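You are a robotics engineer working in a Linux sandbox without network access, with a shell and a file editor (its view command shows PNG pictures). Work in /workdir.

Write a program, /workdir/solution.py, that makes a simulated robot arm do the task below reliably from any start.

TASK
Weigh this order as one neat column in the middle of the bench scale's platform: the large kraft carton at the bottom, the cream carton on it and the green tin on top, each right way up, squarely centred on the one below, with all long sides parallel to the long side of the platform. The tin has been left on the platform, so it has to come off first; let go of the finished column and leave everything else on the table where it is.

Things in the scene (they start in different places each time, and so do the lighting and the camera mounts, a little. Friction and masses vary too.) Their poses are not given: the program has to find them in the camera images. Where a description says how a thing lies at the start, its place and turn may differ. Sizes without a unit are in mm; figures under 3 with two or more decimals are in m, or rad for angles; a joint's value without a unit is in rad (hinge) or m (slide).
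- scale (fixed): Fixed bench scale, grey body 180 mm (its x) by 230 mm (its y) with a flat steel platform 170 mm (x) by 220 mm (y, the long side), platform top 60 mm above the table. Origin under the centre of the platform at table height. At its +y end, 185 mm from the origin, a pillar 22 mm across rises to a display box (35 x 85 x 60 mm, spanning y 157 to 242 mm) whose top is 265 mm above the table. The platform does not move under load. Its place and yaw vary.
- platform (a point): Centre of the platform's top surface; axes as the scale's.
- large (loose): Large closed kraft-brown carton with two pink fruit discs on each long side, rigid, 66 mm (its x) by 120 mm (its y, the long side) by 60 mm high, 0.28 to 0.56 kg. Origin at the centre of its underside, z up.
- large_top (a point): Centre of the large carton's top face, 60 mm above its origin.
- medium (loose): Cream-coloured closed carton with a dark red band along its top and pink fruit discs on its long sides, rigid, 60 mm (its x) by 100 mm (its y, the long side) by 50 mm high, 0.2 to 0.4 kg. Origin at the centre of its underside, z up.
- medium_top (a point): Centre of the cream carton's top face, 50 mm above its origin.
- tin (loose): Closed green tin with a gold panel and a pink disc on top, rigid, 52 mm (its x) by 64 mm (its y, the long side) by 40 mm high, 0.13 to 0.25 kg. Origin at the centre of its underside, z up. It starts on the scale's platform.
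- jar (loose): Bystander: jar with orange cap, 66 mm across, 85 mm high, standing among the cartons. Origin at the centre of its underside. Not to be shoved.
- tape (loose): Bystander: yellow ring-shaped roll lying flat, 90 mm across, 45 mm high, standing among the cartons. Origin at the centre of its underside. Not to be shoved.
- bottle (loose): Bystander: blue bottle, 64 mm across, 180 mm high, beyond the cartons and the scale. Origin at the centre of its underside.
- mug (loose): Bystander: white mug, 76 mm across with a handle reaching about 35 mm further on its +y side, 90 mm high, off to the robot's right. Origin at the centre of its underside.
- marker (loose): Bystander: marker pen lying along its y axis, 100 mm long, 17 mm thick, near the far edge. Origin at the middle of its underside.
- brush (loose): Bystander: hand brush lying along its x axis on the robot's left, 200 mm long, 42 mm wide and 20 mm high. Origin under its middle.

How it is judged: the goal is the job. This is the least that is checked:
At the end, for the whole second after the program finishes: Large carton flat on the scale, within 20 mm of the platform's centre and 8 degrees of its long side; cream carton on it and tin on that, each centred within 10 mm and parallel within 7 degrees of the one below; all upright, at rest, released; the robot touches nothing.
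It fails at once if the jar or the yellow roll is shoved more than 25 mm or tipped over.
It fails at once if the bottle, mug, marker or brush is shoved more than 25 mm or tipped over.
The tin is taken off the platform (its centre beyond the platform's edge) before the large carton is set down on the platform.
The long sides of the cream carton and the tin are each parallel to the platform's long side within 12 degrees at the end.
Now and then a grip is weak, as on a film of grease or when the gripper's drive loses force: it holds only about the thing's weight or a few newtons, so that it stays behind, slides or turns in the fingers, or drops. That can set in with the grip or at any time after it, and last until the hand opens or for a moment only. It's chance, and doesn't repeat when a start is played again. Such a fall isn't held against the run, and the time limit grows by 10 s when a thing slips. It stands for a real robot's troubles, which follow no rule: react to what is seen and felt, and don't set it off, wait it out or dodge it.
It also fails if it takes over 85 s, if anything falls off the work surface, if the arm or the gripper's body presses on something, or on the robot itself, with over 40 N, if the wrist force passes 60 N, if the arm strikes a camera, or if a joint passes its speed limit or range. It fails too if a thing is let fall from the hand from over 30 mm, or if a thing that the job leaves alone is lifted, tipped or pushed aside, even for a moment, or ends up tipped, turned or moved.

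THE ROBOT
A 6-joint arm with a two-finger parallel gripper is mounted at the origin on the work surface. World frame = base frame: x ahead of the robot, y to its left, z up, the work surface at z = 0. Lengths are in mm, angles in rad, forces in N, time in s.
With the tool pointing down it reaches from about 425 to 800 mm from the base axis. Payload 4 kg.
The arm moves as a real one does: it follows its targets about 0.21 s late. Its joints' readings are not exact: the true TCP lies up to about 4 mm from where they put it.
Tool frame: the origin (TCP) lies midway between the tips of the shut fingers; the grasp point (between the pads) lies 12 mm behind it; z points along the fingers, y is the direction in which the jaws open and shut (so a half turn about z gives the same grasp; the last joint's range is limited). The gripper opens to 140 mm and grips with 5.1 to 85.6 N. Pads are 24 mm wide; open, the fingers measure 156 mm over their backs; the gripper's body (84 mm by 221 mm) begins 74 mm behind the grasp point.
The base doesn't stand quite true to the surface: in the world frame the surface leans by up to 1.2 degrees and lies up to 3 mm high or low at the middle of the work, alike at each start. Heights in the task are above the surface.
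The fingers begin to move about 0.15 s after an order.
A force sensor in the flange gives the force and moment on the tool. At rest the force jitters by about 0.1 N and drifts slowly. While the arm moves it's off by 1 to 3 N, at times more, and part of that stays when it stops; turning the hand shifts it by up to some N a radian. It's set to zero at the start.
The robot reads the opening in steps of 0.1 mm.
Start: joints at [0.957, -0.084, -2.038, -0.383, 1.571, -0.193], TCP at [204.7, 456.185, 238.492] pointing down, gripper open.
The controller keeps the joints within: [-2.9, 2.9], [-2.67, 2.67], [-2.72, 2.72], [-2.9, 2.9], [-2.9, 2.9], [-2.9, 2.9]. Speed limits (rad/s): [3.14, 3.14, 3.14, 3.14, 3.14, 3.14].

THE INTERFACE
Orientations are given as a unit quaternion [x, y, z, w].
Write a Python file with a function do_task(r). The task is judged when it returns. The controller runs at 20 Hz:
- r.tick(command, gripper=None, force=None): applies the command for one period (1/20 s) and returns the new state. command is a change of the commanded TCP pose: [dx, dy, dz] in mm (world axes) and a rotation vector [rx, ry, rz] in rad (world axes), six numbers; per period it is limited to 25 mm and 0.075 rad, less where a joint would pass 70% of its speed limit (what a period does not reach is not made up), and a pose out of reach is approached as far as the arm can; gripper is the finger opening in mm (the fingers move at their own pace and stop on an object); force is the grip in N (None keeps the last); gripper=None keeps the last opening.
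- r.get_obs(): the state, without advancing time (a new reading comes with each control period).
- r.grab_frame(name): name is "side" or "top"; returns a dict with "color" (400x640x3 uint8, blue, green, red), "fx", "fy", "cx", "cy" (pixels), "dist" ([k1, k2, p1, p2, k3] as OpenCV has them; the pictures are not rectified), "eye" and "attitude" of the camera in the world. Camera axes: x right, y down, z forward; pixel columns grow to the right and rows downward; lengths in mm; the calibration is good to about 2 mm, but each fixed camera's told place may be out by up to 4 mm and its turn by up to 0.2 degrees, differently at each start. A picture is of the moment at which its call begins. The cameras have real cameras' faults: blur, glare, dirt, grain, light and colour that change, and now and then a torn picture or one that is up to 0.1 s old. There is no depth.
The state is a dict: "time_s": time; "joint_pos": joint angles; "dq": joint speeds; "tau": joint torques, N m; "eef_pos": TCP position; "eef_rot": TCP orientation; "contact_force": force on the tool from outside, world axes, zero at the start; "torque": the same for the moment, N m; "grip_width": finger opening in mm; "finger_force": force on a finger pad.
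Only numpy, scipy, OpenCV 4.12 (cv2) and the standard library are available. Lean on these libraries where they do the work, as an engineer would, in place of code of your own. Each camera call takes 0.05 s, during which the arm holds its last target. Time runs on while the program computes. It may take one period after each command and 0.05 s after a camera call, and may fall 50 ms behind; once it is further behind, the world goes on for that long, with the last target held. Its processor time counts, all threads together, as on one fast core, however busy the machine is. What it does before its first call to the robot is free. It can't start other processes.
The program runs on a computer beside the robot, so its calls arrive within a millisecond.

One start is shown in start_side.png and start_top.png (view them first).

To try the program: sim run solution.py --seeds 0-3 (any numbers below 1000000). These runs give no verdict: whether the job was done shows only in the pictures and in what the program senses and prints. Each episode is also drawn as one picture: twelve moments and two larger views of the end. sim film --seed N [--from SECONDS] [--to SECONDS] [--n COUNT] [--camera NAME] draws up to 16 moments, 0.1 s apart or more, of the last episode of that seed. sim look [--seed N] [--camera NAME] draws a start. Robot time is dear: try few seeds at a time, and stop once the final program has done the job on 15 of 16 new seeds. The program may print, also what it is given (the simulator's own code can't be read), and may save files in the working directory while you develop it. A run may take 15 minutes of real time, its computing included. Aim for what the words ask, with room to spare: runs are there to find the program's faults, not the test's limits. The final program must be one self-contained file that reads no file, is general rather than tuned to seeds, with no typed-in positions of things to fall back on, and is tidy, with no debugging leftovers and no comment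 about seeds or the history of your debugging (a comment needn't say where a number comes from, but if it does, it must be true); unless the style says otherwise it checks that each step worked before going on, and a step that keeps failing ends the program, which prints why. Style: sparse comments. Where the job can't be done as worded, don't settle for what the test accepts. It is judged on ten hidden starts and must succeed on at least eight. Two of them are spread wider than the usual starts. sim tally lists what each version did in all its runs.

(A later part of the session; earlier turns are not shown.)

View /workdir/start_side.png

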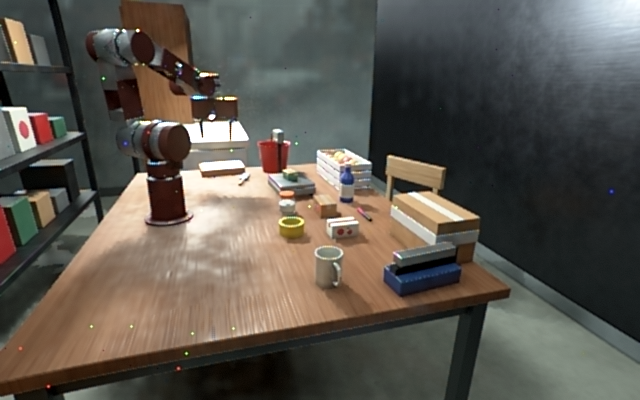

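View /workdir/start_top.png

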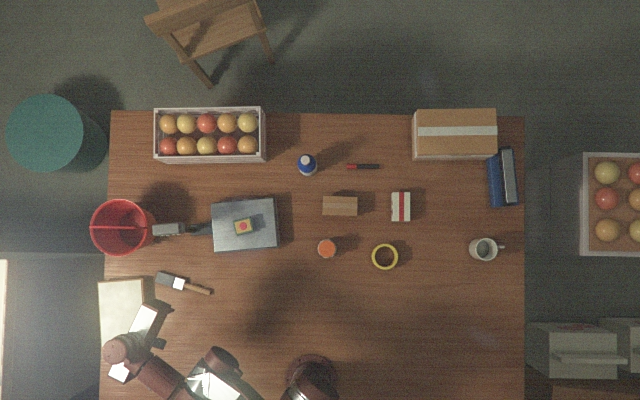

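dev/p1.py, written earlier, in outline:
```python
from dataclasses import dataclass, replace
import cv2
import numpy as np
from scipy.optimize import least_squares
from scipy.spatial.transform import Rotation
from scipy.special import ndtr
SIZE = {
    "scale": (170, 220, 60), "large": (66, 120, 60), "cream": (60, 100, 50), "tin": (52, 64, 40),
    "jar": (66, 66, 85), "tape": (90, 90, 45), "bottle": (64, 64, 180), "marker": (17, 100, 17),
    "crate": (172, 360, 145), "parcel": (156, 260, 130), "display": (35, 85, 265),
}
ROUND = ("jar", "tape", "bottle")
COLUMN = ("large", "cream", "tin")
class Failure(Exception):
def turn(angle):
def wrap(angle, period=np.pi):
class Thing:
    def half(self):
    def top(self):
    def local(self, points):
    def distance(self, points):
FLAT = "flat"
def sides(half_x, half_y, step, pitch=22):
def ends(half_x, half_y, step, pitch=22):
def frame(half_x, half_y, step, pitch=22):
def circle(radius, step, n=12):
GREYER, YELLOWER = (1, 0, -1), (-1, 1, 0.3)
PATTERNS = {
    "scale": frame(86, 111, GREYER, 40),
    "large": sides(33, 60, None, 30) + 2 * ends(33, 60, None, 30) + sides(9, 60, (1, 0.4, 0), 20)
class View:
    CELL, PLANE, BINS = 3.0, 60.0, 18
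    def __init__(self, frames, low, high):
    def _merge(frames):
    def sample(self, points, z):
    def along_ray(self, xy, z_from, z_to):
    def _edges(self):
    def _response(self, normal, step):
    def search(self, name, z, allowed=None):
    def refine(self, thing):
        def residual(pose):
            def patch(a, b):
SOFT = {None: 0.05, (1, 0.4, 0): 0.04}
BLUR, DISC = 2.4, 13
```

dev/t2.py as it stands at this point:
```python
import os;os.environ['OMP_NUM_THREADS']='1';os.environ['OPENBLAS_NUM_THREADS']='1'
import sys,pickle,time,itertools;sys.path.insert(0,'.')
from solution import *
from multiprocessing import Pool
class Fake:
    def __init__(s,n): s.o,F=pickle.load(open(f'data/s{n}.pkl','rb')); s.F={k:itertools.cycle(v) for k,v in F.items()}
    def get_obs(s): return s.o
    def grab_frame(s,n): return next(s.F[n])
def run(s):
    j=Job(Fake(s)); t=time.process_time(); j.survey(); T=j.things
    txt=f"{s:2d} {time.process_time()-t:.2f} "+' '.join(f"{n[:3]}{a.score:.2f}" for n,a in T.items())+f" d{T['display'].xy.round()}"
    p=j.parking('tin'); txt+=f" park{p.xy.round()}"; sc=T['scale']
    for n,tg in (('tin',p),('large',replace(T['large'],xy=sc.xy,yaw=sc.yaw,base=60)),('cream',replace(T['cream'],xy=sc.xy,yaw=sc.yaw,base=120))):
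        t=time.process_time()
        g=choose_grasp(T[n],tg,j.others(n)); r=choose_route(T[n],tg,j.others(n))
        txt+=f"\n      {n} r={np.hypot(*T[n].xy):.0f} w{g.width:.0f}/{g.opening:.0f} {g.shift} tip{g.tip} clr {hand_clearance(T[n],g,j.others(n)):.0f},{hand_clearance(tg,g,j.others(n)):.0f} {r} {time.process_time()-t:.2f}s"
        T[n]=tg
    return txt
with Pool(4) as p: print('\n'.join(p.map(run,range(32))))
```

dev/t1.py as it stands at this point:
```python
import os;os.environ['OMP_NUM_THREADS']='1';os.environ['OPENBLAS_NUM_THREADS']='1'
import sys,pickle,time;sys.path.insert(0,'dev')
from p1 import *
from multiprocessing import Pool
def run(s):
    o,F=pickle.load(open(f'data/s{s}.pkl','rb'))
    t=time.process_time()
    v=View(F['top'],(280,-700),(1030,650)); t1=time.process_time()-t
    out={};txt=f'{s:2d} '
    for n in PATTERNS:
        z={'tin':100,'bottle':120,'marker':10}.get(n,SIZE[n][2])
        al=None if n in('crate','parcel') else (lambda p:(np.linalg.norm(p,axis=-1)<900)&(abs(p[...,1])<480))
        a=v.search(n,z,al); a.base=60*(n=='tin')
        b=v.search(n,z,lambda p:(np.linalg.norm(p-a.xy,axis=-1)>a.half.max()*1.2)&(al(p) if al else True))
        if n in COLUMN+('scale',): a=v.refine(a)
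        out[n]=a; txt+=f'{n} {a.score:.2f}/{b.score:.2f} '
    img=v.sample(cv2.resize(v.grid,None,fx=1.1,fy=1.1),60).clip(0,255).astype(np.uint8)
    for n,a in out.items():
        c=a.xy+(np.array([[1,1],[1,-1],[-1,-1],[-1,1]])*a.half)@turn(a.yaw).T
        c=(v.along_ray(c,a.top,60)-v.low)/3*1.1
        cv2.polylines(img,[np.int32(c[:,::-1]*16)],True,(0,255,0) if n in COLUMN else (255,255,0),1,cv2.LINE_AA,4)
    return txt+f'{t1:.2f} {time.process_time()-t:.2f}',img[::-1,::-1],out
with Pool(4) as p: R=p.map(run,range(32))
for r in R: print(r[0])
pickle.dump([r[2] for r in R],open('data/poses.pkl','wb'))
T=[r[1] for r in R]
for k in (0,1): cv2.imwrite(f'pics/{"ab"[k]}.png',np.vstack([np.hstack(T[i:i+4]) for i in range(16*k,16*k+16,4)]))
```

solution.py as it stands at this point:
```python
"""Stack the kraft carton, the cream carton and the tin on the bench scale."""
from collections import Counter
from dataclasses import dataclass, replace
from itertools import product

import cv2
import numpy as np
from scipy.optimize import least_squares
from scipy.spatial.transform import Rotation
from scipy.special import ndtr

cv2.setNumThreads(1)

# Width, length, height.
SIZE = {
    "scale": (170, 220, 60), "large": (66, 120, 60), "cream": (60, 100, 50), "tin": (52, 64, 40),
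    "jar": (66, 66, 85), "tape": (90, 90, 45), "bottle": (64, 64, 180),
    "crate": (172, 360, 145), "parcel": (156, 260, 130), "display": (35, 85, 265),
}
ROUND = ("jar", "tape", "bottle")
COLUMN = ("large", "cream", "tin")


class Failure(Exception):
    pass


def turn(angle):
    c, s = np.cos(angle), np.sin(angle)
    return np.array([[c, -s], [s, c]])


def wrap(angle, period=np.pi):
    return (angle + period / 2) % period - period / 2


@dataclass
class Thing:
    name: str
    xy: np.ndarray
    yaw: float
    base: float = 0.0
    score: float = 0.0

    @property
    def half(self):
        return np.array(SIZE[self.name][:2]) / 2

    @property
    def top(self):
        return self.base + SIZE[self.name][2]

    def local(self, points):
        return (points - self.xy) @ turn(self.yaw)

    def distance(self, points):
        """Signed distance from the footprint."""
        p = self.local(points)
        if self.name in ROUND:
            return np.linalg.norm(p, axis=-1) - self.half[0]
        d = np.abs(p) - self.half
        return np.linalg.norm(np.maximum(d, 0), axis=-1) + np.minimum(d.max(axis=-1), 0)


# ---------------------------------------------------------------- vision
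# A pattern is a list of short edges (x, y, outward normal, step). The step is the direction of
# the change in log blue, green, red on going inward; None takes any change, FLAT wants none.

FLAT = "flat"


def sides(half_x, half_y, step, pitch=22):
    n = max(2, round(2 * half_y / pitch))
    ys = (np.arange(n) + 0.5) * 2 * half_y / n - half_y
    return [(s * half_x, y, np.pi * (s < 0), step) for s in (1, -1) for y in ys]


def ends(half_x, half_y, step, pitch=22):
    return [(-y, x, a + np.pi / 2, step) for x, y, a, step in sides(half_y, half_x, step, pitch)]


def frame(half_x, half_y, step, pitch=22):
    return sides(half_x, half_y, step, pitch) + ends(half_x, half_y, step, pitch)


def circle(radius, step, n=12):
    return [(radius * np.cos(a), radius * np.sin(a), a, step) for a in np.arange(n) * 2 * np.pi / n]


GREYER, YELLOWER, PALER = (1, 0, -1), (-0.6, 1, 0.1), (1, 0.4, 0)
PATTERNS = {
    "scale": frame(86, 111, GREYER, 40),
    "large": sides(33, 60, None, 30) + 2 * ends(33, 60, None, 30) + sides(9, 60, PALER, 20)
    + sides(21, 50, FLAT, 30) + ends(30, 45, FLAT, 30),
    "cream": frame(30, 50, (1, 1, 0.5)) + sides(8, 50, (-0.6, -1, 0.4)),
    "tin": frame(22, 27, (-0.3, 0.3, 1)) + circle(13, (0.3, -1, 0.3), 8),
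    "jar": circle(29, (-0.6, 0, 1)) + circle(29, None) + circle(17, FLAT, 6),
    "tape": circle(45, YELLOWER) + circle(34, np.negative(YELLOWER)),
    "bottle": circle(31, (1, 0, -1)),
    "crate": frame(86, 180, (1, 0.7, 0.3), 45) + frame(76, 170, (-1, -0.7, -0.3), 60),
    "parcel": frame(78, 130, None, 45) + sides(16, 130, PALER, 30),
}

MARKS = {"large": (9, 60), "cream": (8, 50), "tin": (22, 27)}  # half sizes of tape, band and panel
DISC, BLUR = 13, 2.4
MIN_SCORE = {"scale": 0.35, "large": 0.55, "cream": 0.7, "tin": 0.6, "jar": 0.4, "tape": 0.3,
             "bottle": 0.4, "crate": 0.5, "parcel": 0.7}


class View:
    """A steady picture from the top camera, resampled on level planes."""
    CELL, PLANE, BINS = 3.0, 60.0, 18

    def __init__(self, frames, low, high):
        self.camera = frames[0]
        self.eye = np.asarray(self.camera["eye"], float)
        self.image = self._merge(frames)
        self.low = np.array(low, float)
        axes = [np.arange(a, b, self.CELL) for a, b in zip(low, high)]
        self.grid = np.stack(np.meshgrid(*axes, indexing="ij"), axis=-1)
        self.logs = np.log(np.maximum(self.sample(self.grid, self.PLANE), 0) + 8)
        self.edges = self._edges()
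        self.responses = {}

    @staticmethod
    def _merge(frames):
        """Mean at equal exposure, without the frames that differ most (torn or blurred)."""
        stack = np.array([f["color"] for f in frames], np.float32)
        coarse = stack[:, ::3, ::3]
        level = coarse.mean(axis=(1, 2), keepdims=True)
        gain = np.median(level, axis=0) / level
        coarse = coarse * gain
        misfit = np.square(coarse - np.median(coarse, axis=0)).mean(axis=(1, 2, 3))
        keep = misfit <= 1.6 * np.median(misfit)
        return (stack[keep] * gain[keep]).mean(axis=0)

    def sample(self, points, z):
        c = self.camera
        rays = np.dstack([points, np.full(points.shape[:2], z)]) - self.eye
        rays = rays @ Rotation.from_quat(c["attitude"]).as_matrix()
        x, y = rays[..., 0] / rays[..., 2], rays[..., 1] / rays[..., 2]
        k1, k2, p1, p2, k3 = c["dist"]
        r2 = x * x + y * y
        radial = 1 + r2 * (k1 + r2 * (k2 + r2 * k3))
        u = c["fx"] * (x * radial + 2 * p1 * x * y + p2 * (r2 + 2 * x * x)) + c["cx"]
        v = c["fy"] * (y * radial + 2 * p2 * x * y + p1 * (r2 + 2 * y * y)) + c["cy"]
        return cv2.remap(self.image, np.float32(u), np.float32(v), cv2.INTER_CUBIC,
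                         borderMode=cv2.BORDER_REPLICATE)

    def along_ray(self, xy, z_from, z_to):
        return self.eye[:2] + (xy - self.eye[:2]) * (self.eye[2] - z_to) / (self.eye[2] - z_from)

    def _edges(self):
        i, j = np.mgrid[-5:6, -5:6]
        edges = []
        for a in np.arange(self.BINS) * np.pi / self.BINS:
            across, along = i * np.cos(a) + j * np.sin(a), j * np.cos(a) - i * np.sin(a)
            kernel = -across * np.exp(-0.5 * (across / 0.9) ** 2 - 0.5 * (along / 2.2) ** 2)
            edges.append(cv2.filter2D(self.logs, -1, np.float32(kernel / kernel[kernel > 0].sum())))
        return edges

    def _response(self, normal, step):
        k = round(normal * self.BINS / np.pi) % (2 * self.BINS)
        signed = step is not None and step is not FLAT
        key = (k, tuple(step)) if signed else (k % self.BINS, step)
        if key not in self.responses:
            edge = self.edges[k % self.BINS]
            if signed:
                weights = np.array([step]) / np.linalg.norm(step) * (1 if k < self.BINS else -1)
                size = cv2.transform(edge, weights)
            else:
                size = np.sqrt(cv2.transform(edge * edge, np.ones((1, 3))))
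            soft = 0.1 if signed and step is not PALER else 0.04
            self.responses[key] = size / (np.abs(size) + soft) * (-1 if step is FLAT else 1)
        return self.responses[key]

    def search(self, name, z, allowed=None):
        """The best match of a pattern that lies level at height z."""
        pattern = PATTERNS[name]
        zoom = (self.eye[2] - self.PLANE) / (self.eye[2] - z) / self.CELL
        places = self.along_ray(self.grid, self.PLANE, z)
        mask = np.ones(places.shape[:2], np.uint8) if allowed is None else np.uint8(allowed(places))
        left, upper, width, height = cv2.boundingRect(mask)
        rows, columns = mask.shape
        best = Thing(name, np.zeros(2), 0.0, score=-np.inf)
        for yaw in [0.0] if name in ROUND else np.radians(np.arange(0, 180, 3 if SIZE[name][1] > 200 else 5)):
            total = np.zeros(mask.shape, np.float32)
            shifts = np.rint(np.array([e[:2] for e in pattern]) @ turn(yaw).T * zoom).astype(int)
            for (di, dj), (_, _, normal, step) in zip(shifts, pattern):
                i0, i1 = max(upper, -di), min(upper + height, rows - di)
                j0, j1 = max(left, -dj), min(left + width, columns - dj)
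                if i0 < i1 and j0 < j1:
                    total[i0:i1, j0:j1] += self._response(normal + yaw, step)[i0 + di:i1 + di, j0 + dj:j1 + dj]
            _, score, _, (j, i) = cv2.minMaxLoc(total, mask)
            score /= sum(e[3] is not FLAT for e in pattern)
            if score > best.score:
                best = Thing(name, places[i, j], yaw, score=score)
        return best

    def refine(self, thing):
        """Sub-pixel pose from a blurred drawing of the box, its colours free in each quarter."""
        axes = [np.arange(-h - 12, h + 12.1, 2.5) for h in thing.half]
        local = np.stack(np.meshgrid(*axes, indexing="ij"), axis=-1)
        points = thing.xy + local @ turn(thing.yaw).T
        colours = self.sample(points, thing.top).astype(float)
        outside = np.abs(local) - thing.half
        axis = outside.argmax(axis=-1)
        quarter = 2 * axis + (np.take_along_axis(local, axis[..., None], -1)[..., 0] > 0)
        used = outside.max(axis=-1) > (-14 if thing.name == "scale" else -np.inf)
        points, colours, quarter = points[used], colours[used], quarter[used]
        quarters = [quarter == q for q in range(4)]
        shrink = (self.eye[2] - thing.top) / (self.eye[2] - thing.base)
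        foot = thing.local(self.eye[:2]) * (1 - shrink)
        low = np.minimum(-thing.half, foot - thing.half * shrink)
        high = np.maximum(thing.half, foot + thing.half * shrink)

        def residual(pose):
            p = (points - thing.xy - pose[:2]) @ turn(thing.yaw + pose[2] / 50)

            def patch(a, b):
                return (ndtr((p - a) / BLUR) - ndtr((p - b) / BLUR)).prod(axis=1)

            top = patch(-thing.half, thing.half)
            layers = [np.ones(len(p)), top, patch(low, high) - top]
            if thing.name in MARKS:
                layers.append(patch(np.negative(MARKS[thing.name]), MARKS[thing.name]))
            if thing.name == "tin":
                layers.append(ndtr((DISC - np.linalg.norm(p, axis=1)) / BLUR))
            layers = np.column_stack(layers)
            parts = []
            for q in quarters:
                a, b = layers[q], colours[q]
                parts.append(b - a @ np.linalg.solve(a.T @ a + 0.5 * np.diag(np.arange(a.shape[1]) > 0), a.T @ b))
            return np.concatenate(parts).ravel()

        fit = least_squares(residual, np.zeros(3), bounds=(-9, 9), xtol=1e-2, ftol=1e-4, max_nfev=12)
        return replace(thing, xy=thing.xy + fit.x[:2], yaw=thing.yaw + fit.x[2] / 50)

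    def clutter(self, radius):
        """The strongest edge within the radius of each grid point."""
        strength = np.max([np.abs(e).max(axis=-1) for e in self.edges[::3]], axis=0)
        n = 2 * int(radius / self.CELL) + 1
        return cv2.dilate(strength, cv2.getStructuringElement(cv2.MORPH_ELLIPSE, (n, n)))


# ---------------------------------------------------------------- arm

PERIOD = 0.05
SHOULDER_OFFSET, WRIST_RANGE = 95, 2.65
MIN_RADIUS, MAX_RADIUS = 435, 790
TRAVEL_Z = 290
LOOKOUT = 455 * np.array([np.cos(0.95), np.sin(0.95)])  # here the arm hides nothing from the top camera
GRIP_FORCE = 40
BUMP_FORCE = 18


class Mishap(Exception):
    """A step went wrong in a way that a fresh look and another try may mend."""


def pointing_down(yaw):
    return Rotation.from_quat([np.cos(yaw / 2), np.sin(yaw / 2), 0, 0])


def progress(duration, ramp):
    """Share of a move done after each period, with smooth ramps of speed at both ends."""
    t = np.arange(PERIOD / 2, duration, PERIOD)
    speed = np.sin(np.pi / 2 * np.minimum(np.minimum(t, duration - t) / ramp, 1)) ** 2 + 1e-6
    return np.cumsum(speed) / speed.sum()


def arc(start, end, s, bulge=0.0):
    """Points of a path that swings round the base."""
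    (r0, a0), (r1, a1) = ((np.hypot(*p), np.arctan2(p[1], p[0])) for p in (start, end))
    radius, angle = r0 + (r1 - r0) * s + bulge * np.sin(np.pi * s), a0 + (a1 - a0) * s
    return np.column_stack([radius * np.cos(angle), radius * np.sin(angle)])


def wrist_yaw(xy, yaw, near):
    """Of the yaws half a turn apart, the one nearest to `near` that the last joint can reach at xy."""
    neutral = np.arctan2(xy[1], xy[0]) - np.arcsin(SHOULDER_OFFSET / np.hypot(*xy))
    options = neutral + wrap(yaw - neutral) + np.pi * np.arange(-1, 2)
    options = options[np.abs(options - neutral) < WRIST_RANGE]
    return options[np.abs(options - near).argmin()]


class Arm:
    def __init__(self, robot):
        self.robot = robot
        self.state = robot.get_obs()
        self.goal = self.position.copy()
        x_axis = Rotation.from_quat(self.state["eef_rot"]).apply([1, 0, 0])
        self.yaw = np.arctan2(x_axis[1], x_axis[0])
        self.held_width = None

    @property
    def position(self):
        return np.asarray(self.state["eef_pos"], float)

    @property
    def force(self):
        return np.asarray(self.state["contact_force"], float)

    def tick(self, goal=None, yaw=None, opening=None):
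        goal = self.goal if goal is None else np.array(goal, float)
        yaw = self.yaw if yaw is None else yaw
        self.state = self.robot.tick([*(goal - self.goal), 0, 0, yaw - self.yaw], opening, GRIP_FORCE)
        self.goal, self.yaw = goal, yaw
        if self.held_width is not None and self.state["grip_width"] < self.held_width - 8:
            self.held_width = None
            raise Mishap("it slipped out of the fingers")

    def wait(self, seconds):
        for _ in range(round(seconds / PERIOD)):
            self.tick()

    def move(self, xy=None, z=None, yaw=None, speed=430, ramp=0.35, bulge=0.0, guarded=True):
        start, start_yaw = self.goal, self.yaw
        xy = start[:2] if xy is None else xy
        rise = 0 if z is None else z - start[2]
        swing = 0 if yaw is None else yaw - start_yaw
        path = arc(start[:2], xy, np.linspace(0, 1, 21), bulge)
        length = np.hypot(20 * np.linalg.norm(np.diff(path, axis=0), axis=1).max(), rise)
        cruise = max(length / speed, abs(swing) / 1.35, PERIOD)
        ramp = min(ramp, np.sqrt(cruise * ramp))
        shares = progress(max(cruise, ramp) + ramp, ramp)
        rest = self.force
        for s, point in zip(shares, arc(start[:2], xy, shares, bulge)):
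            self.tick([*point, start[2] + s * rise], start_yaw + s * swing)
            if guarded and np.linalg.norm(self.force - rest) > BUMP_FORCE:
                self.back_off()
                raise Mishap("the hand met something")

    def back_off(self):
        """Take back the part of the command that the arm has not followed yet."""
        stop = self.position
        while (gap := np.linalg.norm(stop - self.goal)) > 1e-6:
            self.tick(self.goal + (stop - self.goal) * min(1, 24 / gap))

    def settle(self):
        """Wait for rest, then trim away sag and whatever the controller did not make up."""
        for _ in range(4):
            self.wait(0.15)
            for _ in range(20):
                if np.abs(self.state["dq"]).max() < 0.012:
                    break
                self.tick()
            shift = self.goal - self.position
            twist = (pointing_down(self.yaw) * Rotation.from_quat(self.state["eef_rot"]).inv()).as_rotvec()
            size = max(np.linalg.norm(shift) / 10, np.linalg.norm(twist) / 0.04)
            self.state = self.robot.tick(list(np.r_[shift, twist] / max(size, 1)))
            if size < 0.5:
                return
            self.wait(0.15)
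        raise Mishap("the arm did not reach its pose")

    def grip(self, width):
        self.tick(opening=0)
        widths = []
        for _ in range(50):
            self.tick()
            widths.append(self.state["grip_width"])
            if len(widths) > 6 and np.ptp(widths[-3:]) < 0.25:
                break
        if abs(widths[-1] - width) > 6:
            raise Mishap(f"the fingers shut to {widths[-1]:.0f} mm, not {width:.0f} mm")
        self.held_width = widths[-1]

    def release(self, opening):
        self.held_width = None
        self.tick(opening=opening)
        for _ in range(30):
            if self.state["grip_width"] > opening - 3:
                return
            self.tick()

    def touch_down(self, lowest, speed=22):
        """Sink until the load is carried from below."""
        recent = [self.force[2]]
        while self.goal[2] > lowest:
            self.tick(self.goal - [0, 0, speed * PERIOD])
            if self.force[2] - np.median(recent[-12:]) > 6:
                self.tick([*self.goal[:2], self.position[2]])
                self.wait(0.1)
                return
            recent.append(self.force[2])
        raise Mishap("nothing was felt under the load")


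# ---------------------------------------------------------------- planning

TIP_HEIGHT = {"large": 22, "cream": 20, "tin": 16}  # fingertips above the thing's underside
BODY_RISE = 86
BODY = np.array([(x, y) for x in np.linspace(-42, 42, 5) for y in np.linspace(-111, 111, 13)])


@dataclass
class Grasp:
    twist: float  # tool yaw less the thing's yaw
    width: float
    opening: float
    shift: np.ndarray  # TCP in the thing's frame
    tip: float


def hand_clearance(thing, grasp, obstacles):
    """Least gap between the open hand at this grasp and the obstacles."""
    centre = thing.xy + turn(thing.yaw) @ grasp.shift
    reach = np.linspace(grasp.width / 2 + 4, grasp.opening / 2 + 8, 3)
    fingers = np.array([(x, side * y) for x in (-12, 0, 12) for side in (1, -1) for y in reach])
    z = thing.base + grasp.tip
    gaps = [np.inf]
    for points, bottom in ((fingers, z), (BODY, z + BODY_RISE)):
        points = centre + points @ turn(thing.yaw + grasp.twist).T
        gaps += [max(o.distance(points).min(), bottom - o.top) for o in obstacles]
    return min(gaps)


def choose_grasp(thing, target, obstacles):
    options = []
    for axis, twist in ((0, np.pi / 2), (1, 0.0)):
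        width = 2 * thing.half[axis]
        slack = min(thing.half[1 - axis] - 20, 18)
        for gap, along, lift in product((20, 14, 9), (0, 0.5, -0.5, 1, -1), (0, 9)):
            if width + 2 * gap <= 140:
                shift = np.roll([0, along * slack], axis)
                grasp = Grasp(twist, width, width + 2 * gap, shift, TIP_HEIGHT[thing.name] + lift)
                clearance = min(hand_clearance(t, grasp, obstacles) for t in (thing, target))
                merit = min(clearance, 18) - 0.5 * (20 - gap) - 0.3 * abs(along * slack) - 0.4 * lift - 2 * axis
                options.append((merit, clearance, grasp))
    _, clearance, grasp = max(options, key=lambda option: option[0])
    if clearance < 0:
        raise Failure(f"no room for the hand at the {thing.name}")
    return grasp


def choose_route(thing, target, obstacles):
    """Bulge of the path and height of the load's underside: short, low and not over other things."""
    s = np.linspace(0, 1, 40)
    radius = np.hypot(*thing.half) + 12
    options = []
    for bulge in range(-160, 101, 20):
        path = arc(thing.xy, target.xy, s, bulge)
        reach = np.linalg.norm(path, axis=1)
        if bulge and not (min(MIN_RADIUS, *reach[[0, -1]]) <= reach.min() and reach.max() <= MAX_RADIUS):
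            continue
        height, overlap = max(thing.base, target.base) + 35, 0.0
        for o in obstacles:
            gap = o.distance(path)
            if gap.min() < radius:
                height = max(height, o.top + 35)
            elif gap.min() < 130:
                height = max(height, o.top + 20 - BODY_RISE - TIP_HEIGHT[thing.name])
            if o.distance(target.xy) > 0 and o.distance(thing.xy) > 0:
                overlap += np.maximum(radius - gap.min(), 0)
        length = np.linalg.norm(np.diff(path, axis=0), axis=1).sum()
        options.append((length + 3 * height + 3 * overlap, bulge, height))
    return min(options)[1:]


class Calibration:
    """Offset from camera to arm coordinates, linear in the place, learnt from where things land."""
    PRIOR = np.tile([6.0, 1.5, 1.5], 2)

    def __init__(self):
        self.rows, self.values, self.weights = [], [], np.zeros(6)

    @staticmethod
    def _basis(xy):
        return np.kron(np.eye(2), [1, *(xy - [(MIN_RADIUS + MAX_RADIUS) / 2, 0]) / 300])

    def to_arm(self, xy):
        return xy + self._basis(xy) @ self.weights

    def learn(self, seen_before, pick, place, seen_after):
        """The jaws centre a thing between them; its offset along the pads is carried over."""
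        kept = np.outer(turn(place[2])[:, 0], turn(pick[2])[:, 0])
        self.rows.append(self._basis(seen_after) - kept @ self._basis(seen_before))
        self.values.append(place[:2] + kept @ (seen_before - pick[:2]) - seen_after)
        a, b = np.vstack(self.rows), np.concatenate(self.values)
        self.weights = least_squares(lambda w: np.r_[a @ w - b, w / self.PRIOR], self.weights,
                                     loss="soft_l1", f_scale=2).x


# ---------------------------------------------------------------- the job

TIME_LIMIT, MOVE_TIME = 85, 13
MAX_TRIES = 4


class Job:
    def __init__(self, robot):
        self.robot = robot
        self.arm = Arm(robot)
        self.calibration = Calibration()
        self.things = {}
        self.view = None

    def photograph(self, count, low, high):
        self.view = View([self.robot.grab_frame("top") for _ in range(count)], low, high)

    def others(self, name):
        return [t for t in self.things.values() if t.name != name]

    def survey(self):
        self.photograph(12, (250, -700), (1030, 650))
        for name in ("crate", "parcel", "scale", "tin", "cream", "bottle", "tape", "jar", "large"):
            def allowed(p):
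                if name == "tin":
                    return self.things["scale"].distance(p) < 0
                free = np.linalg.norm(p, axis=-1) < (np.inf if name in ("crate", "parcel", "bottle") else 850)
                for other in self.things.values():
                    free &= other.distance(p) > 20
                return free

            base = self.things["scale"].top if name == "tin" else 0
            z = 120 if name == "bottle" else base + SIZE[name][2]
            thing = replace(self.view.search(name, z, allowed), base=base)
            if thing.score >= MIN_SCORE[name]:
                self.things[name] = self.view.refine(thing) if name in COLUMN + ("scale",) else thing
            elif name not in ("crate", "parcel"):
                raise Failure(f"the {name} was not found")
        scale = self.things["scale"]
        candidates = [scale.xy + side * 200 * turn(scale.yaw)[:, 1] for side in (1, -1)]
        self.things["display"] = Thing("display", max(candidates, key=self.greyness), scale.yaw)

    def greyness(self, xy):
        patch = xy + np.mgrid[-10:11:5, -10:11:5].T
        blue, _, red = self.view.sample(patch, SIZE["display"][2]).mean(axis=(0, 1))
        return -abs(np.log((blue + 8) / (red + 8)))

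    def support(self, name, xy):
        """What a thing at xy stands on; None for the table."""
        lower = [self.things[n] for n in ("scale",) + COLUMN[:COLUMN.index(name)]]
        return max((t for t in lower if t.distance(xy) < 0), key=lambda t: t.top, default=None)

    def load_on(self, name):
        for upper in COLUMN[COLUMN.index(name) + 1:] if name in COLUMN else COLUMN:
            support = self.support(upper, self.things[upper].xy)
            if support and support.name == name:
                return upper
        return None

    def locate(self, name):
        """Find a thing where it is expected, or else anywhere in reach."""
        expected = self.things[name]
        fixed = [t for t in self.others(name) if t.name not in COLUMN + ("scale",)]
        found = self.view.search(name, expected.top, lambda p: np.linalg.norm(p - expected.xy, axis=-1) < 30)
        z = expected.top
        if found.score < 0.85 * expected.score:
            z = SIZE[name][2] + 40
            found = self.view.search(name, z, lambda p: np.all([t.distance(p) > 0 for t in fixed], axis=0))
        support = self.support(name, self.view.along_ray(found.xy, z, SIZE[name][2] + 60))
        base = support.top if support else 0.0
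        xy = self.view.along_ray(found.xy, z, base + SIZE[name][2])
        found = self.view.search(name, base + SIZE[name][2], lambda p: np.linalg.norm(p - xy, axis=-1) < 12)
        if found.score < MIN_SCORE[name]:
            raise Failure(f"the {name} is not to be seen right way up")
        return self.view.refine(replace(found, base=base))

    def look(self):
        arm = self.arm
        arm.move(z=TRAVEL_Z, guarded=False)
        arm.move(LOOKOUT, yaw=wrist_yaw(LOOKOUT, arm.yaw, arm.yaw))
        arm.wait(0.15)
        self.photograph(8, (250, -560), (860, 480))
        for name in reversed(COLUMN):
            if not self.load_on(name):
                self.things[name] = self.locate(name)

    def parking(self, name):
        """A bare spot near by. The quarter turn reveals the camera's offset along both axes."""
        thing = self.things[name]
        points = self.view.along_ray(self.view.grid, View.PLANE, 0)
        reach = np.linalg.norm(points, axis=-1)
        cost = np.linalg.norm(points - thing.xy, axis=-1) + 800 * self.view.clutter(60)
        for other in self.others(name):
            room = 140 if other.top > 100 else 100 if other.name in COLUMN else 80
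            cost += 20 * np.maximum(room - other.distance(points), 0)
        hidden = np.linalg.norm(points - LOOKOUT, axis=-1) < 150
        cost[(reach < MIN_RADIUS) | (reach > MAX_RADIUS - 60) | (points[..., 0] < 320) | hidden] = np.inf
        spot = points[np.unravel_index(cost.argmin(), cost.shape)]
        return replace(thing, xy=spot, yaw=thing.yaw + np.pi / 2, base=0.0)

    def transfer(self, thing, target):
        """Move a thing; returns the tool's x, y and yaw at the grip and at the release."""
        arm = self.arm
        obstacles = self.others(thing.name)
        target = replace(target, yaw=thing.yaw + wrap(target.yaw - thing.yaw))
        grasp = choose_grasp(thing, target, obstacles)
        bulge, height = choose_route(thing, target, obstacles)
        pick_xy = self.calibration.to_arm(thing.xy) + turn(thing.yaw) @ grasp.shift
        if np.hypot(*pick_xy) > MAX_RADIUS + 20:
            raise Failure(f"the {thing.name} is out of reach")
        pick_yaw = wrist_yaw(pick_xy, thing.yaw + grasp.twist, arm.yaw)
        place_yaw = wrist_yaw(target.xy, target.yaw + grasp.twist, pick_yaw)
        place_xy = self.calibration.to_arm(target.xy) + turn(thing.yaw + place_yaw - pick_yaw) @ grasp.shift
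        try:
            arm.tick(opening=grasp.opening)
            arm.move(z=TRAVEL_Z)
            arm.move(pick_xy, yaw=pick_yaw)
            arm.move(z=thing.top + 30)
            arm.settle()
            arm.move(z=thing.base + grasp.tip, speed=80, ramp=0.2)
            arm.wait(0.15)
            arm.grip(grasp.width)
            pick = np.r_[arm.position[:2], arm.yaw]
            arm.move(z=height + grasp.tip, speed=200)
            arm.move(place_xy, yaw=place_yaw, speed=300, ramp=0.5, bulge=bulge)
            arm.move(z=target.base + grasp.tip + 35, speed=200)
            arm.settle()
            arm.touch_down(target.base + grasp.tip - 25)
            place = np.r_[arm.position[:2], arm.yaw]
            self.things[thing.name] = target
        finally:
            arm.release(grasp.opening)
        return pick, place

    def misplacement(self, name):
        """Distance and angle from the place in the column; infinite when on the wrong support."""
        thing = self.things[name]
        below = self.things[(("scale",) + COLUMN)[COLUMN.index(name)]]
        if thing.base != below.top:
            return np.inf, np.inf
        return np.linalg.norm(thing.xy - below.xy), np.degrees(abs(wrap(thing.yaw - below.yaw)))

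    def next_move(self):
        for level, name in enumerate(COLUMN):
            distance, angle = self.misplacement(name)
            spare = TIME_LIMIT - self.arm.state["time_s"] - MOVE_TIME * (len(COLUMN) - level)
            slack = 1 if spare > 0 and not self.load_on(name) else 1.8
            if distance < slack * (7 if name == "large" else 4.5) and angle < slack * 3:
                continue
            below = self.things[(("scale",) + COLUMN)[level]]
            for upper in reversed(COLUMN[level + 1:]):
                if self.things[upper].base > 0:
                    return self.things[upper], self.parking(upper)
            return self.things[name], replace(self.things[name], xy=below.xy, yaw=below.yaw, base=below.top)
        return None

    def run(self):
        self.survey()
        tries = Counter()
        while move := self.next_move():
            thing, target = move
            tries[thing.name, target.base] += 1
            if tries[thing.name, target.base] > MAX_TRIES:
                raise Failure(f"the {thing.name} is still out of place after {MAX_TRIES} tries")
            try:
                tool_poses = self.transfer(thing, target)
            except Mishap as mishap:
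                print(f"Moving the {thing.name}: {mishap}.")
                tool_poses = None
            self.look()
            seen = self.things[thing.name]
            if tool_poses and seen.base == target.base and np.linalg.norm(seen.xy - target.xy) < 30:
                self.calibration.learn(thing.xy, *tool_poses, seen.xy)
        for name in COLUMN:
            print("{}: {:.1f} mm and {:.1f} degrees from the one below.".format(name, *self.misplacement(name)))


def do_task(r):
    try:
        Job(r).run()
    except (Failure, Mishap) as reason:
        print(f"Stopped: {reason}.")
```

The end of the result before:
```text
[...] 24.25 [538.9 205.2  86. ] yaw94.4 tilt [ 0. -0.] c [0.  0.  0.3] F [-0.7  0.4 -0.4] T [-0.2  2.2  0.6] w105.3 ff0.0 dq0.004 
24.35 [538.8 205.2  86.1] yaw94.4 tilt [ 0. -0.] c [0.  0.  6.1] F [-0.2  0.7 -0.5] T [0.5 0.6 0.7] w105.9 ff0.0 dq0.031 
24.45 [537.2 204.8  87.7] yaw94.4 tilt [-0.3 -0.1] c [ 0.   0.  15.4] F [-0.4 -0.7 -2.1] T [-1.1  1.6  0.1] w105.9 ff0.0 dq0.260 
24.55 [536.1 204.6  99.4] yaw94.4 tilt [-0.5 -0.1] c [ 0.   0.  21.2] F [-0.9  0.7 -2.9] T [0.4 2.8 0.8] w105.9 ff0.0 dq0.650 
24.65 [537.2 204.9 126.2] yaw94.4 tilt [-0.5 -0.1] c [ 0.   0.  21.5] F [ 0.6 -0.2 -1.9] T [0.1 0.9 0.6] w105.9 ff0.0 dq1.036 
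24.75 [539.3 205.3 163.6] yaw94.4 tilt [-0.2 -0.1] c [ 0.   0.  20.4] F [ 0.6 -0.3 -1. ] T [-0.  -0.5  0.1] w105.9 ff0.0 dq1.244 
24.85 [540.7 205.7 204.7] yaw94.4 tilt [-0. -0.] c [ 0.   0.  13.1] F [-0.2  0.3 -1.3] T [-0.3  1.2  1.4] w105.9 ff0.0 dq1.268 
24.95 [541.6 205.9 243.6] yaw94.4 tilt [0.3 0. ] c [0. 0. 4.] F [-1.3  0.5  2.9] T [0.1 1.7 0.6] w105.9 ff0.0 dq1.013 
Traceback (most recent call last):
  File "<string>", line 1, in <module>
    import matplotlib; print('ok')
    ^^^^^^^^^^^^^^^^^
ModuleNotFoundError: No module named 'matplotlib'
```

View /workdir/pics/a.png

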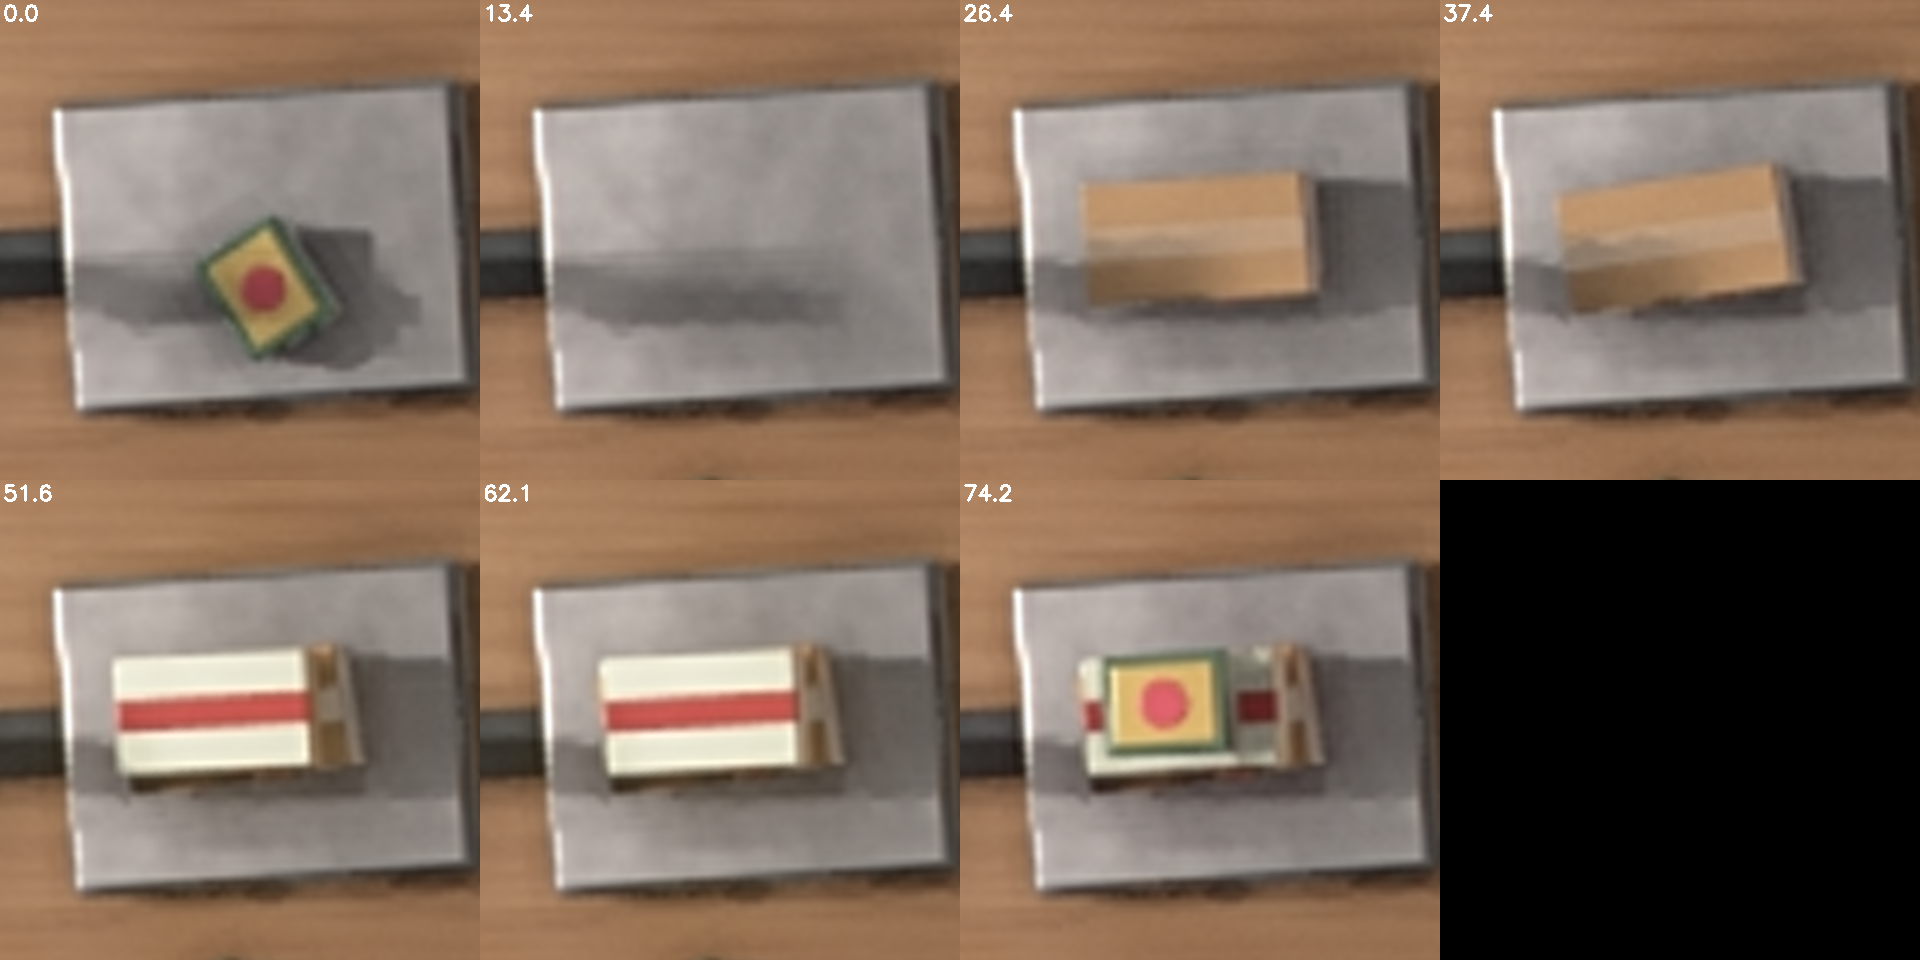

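```bash
cd /workdir; python3 - <<'E'
s=open('solution.py').read()
a=s.index('    def refine(self'); b=s.index('    def clutter(')
s=s[:a]+'''    def refine(self, thing):
        """Sub-pixel pose from a blurred drawing of the box, fitted to small patches along its edges.

        Each patch has its own colours and its own noise covariance, so shadows count for little.
        """
        tile = np.mgrid[-10:10.1:2.5, -7.5:7.6:3].reshape(2, -1).T
        edges = {edge[:3] for edge in PATTERNS[thing.name] if edge[3] is not FLAT}
        local = np.array([(x, y) + tile @ turn(normal).T for x, y, normal in sorted(edges)])
        shrink = (self.eye[2] - thing.top) / (self.eye[2] - thing.base)
        foot = thing.local(self.eye[:2]) * (1 - shrink)
        low = np.minimum(-thing.half, foot - thing.half * shrink)
        high = np.maximum(thing.half, foot + thing.half * shrink)

        def misfit(change, colours):
            p = (local - change[:2]) @ turn(change[2] / 50)

            def area(a, b):
                return (ndtr((p - a) / BLUR) - ndtr((p - b) / BLUR)).prod(axis=-1)

            top = area(-thing.half, thing.half)
            layers = [top, area(low, high) - top]
            if thing.name in MARKS:
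                layers.append(area(np.negative(MARKS[thing.name]), MARKS[thing.name]))
            if thing.name == "tin":
                layers.append(ndtr((DISC - np.linalg.norm(p, axis=-1)) / BLUR))
            a = np.stack(layers, axis=1)
            a -= a.mean(axis=2, keepdims=True)
            paint = np.linalg.solve(a @ a.mT + 0.1 * np.eye(len(layers)), a @ colours)
            rest = colours - a.mT @ paint
            return np.linalg.slogdet(rest.mT @ rest / len(tile) + 2 * np.eye(3))[1].sum()

        for size in (2.0, 0.7):
            colours = self.sample(thing.xy + local @ turn(thing.yaw).T, thing.top).astype(float)
            colours -= colours.mean(axis=1, keepdims=True)
            simplex = np.vstack([np.zeros(3), size * np.eye(3)])
            change = minimize(misfit, simplex[0], (colours,), "Nelder-Mead", bounds=[(-5, 5)] * 3,
                              options={"initial_simplex": simplex, "xatol": 0.1, "fatol": 0.1, "maxfev": 80}).x
            thing = replace(thing, xy=thing.xy + turn(thing.yaw) @ change[:2], yaw=thing.yaw + change[2] / 50)
        return thing

'''+s[b:]
s=s.replace('import least_squares','import least_squares, minimize')
s=s.replace('''> 6:
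                self.tick([*self.goal[:2], self.position[2]])''','''> 5:
                self.tick([*self.goal[:2], self.position[2] + 0.8])''')
s=s.replace("place = np.r_[arm.position[:2], arm.yaw]","place = np.r_[arm.goal[:2], arm.yaw]").replace("pick = np.r_[arm.position[:2], arm.yaw]","pick = np.r_[arm.goal[:2], arm.yaw]")
s=s.replace("bulge=0.0, guarded=True)","bulge=0.0, limit=BUMP_FORCE)").replace("if guarded and np.linalg.norm(self.force - rest) > BUMP_FORCE","if np.linalg.norm(self.force - rest) > limit").replace("guarded=False","limit=np.inf").replace("speed=80, ramp=0.2)","speed=80, ramp=0.2, limit=8)")
open('solution.py','w').write(s)
E
cat > dev/t3.py <<'E'
import os;os.environ['OMP_NUM_THREADS']='1';os.environ['OPENBLAS_NUM_THREADS']='1'
import sys,pickle,time;sys.path.insert(0,'.')
from solution import *
rng=np.random.default_rng(0)
for sd in (2,3):
    L,F=pickle.load(open(f'data/r{sd}.pkl','rb'))
    for k,t in enumerate(sorted({f[0] for f in F})):
        v=View([f[2] for f in F if f[0]==t],(250,-560),(860,480));txt=f'{sd} {t:.1f}'
        for n,b in (('scale',0),('large',[0,0,60,60,None,None,None][k]),('cream',[0,0,0,0,120,120,None][k]),('tin',[60,0,0,0,0,0,170][k])):
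            if b is None: continue
            a=replace(v.search(n,b+SIZE[n][2]),base=b);t0=time.process_time();a=v.refine(a)
            txt+=f' | {n} {a.xy.round(1)} {np.degrees(wrap(a.yaw)):.1f} {time.process_time()-t0:.2f}s'
        print(txt)
import p1
P=pickle.load(open('data/poses.pkl','rb'))
for sd in range(32):
    o,F=pickle.load(open(f'data/s{sd}.pkl','rb'));v=View(F['top'],(0,0),(30,30));txt=f'{sd}'
    for n in ('scale',)+COLUMN:
        p=P[sd][n];R=[v.refine(Thing(n,p.xy+rng.uniform(-2,2,2),p.yaw+rng.uniform(-.05,.05)*(.5 if n=='scale' else 1),p.base)) for _ in range(3)]
        D=np.array([[*p.local(a.xy),np.degrees(a.yaw-p.yaw)] for a in R]);txt+=f' | {n} {D.mean(0).round(1)} ±{np.ptp(D,axis=0).max():.1f}'
    print(txt)
E
python3 dev/t3.py
```

```text
2 0.0 | scale [558.6 209.7] -19.0 0.03s | large [ 611.4 -156. ] -8.2 0.05s | cream [ 378.4 -238.1] 62.4 0.05s | tin [555.6 178.1] -61.6 0.05s
2 14.2 | scale [558.7 210. ] -18.9 0.03s | large [ 611.5 -155.9] -8.1 0.05s | cream [ 378.5 -238.1] 62.3 0.05s | tin [397.5 251.2] 28.4 0.05s
2 27.6 | scale [558.6 210.1] -18.9 0.02s | large [561.3 211.8] -18.4 0.04s | cream [ 378.4 -238.1] 62.4 0.05s | tin [397.6 251.3] 28.6 0.05s
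2 38.5 | scale [558.8 210.1] -18.8 0.03s | large [561.3 208.4] -21.7 0.05s | cream [ 378.4 -238. ] 62.4 0.03s | tin [397.6 251.3] 28.4 0.04s
2 52.5 | scale [559. 210.] -18.7 0.03s | cream [564.6 213.8] -18.1 0.05s | tin [397.5 251.3] 28.1 0.05s
2 63.2 | scale [558.7 210.1] -18.8 0.04s | cream [563.2 210.5] -18.0 0.04s | tin [397.5 251.3] 28.4 0.05s
2 75.6 | scale [558.7 210.1] -18.9 0.03s | tin [566.9 211. ] -17.9 0.05s
3 0.0 | scale [538.1 201.5] 3.9 0.03s | large [460.  -79.2] 3.2 0.05s | cream [ 421.7 -268.6] 82.1 0.07s | tin [513.2 193.1] -57.7 0.05s
3 13.4 | scale [538.1 201.5] 3.8 0.03s | large [460.  -79.3] 3.2 0.05s | cream [ 421.7 -268.6] 82.2 0.06s | tin [365.8 238.4] 32.8 0.03s
3 26.4 | scale [538.1 201.6] 3.8 0.02s | large [540.4 205.1] 3.7 0.03s | cream [ 421.7 -268.6] 82.1 0.04s | tin [365.8 238.4] 32.6 0.03s
3 37.4 | scale [538.1 201.6] 3.9 0.02s | large [540.1 206. ] 8.7 0.03s | cream [ 421.7 -268.6] 82.2 0.04s | tin [365.8 238.4] 32.7 0.03s
3 51.6 | scale [538.1 201.6] 3.8 0.02s | cream [543.2 207.7] 3.2 0.04s | tin [365.8 238.4] 32.8 0.03s
3 62.1 | scale [538.2 201.6] 3.8 0.02s | cream [543.3 203.6] 3.3 0.04s | tin [365.7 238.4] 32.7 0.03s
3 74.2 | scale [538.2 201.6] 3.8 0.02s | tin [546.1 204.4] 3.3 0.03s
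0 | scale [ 0.5  0.1 -0.6] ±0.1 | large [-0.1 -0.5 -0.3] ±0.2 | cream [ 0.  -0.3 -0. ] ±0.0 | tin [-0.2  0.1 -0.6] ±0.1
1 | scale [ 0.2 -0.1  0.1] ±0.0 | large [-0.2 -0.9 -0.2] ±0.1 | cream [-0.1  0.4  0.1] ±0.0 | tin [ 0.1 -0.4  1.2] ±0.6
2 | scale [-0.9  0.6 -0.1] ±0.1 | large [-0.3  0.2  0.1] ±0.0 | cream [ 0.1  0.1 -0. ] ±0.0 | tin [-0.5  0.3  0.5] ±0.4
3 | scale [-0.5 -1.  -0.5] ±0.1 | large [-0.3 -0.1 -0.9] ±0.1 | cream [-0.1  0.2 -0.1] ±0.0 | tin [-0.3 -0.3 -0.1] ±0.2
4 | scale [-1.5  0.5  0.4] ±2.1 | large [-1.1 -0.2  0. ] ±0.2 | cream [ 0.2  0.7 -0.3] ±0.1 | tin [ 0.2  0.2 -1.5] ±0.1
5 | scale [ 0.3 -0.1 -0.1] ±0.1 | large [0.3 0.  0.2] ±0.1 | cream [-0.1  0.1 -0. ] ±0.1 | tin [0.2 0.2 0.2] ±0.3
6 | scale [ 0.5 -0.2 -0.6] ±0.0 | large [0.2 0.1 0.1] ±0.1 | cream [ 0.2  0.1 -0. ] ±0.2 | tin [-0.2 -0.   0.4] ±0.2
7 | scale [-0.  -0.1 -0.2] ±0.1 | large [ 0.5 -0.   0.1] ±0.1 | cream [ 0.  -0.2 -0.2] ±0.1 | tin [ 0.  -0.  -1.6] ±0.1
8 | scale [ 0.3 -1.2 -0.2] ±0.1 | large [ 0.1 -0.2  0.1] ±0.2 | cream [0.2 0.1 0.1] ±0.1 | tin [ 0.3 -0.4 -1.4] ±0.2
9 | scale [ 0.3 -0.1  0. ] ±0.1 | large [-0.2  0.   0.5] ±0.1 | cream [-0.1 -0.2  0.1] ±0.1 | tin [ 0.6  0.2 -2.9] ±0.1
10 | scale [ 0.1 -0.2 -0.3] ±0.0 | large [-0.2 -0.   0.2] ±0.3 | cream [-0.   0.5  0. ] ±0.1 | tin [-0.2  0.1 -0.6] ±0.2
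11 | scale [-0.5 -0.9 -0. ] ±0.0 | large [-0.1  0.  -0. ] ±0.1 | cream [-0.1  0.1  0.1] ±0.1 | tin [-0.  -0.3 -1.2] ±0.2
12 | scale [ 1.8 -0.2 -0.3] ±0.1 | large [-0.2 -0.2  0.1] ±0.1 | cream [-0.1  0.2 -0.1] ±0.1 | tin [-0.2 -0.  -0.5] ±0.2
13 | scale [-0.2 -0.2  0.2] ±0.1 | large [ 0.6  0.  -0.2] ±0.1 | cream [ 0.   0.2 -0. ] ±0.1 | tin [ 0.  -0.3  1.1] ±0.0
14 | scale [-0.2  0.1  0.2] ±0.1 | large [-0.1 -0.   0.4] ±0.1 | cream [-0.1  0.2  0.1] ±0.1 | tin [ 0.2 -0.4  1.6] ±0.2
15 | scale [ 0.2 -0.3  0. ] ±0.1 | large [-0.3  0.1  0. ] ±0.0 | cream [-0.  -0.3 -0.2] ±0.0 | tin [0.3 0.4 0.3] ±0.2
16 | scale [ 0.7 -0.4  0. ] ±0.1 | large [-0.8 -0.  -0.1] ±0.1 | cream [-0.1  0.6 -0.1] ±0.2 | tin [-0.1 -0.1  0.3] ±0.2
17 | scale [ 2.2  0.2 -0.2] ±5.2 | large [-0.2 -0.   0.2] ±0.1 | cream [-0.   0.3 -0. ] ±0.0 | tin [-0.3 -0.  -0.8] ±0.1
18 | scale [ 1.  -0.  -0.2] ±0.0 | large [-0.1  0.5  0.1] ±0.1 | cream [0.  0.2 0. ] ±0.1 | tin [0.  0.4 1.2] ±0.7
19 | scale [ 0.9  0.3 -0.1] ±0.1 | large [-0.4  0.  -0.1] ±0.2 | cream [ 0.   0.3 -0. ] ±0.0 | tin [ 2.4  0.5 -0.6] ±0.1
20 | scale [-0.7 -0.4 -0.1] ±0.5 | large [-0.3 -0.3  0.1] ±0.1 | cream [ 0.   0.3 -0.1] ±0.1 | tin [1.3 0.6 6.3] ±0.6
21 | scale [ 0.8 -0.1 -0.1] ±0.1 | large [-0.1  0.2 -0.2] ±0.0 | cream [-0.1 -0.3 -0.1] ±0.1 | tin [1.1 0.3 1.1] ±0.3
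22 | scale [ 0.3 -0.3  0.6] ±0.1 | large [ 0.2 -0.6 -0.1] ±0.2 | cream [-0.  -0.  -0.2] ±0.1 | tin [ 0.3  0.2 -0. ] ±0.0
23 | scale [ 0.7 -0.2 -0.3] ±0.0 | large [-0.2 -0.2  0. ] ±0.1 | cream [-0.2 -0.1 -0.2] ±0.0 | tin [1.3 1.4 2.6] ±0.0
24 | scale [0.8 0.2 0.1] ±0.1 | large [-0.1 -0.3  0.2] ±0.1 | cream [-0.1 -0.4  0.1] ±0.1 | tin [-0.2 -0.2  0.7] ±0.1
25 | scale [ 0.4 -0.2 -0.1] ±0.1 | large [-0.1  0.   0.3] ±0.1 | cream [-0.1 -0.1  0. ] ±0.1 | tin [ 0.1 -0.1  0.9] ±0.2
26 | scale [ 0.2 -0.   0.4] ±0.1 | large [0.1 0.5 0.1] ±0.4 | cream [-0.2 -0.3 -0.1] ±0.0 | tin [-0.   0.1  0.5] ±0.2
27 | scale [-0.3 -0.2  0. ] ±0.1 | large [-0.1 -0.5 -0.1] ±0.5 | cream [0.1 0.1 0.2] ±0.1 | tin [-0.2  0.2 -0.8] ±0.1
28 | scale [-0.2 -0.2  0. ] ±0.1 | large [ 0.1  0.  -0. ] ±0.0 | cream [-0.2  0.1  0.2] ±0.2 | tin [-0.  -0.  -0.5] ±0.1
29 | scale [0.3 0.4 0.3] ±0.1 | large [ 0. -0.  0.] ±0.1 | cream [ 0.  -0.2 -0.2] ±0.0 | tin [ 0.2 -0.6  0.4] ±0.1
30 | scale [-0.2 -0.4 -0.3] ±0.1 | large [-0.6  0.   0.3] ±0.1 | cream [ 0.  -0.1 -0. ] ±0.0 | tin [-0.4  0.4  0.6] ±0.3
31 | scale [ 0.4 -0.8 -0.2] ±0.2 | large [-0.1  0.   0.4] ±0.1 | cream [ 0.1  0.4 -0.1] ±0.1 | tin [ 0.1  0.2 -1. ] ±0.1
```

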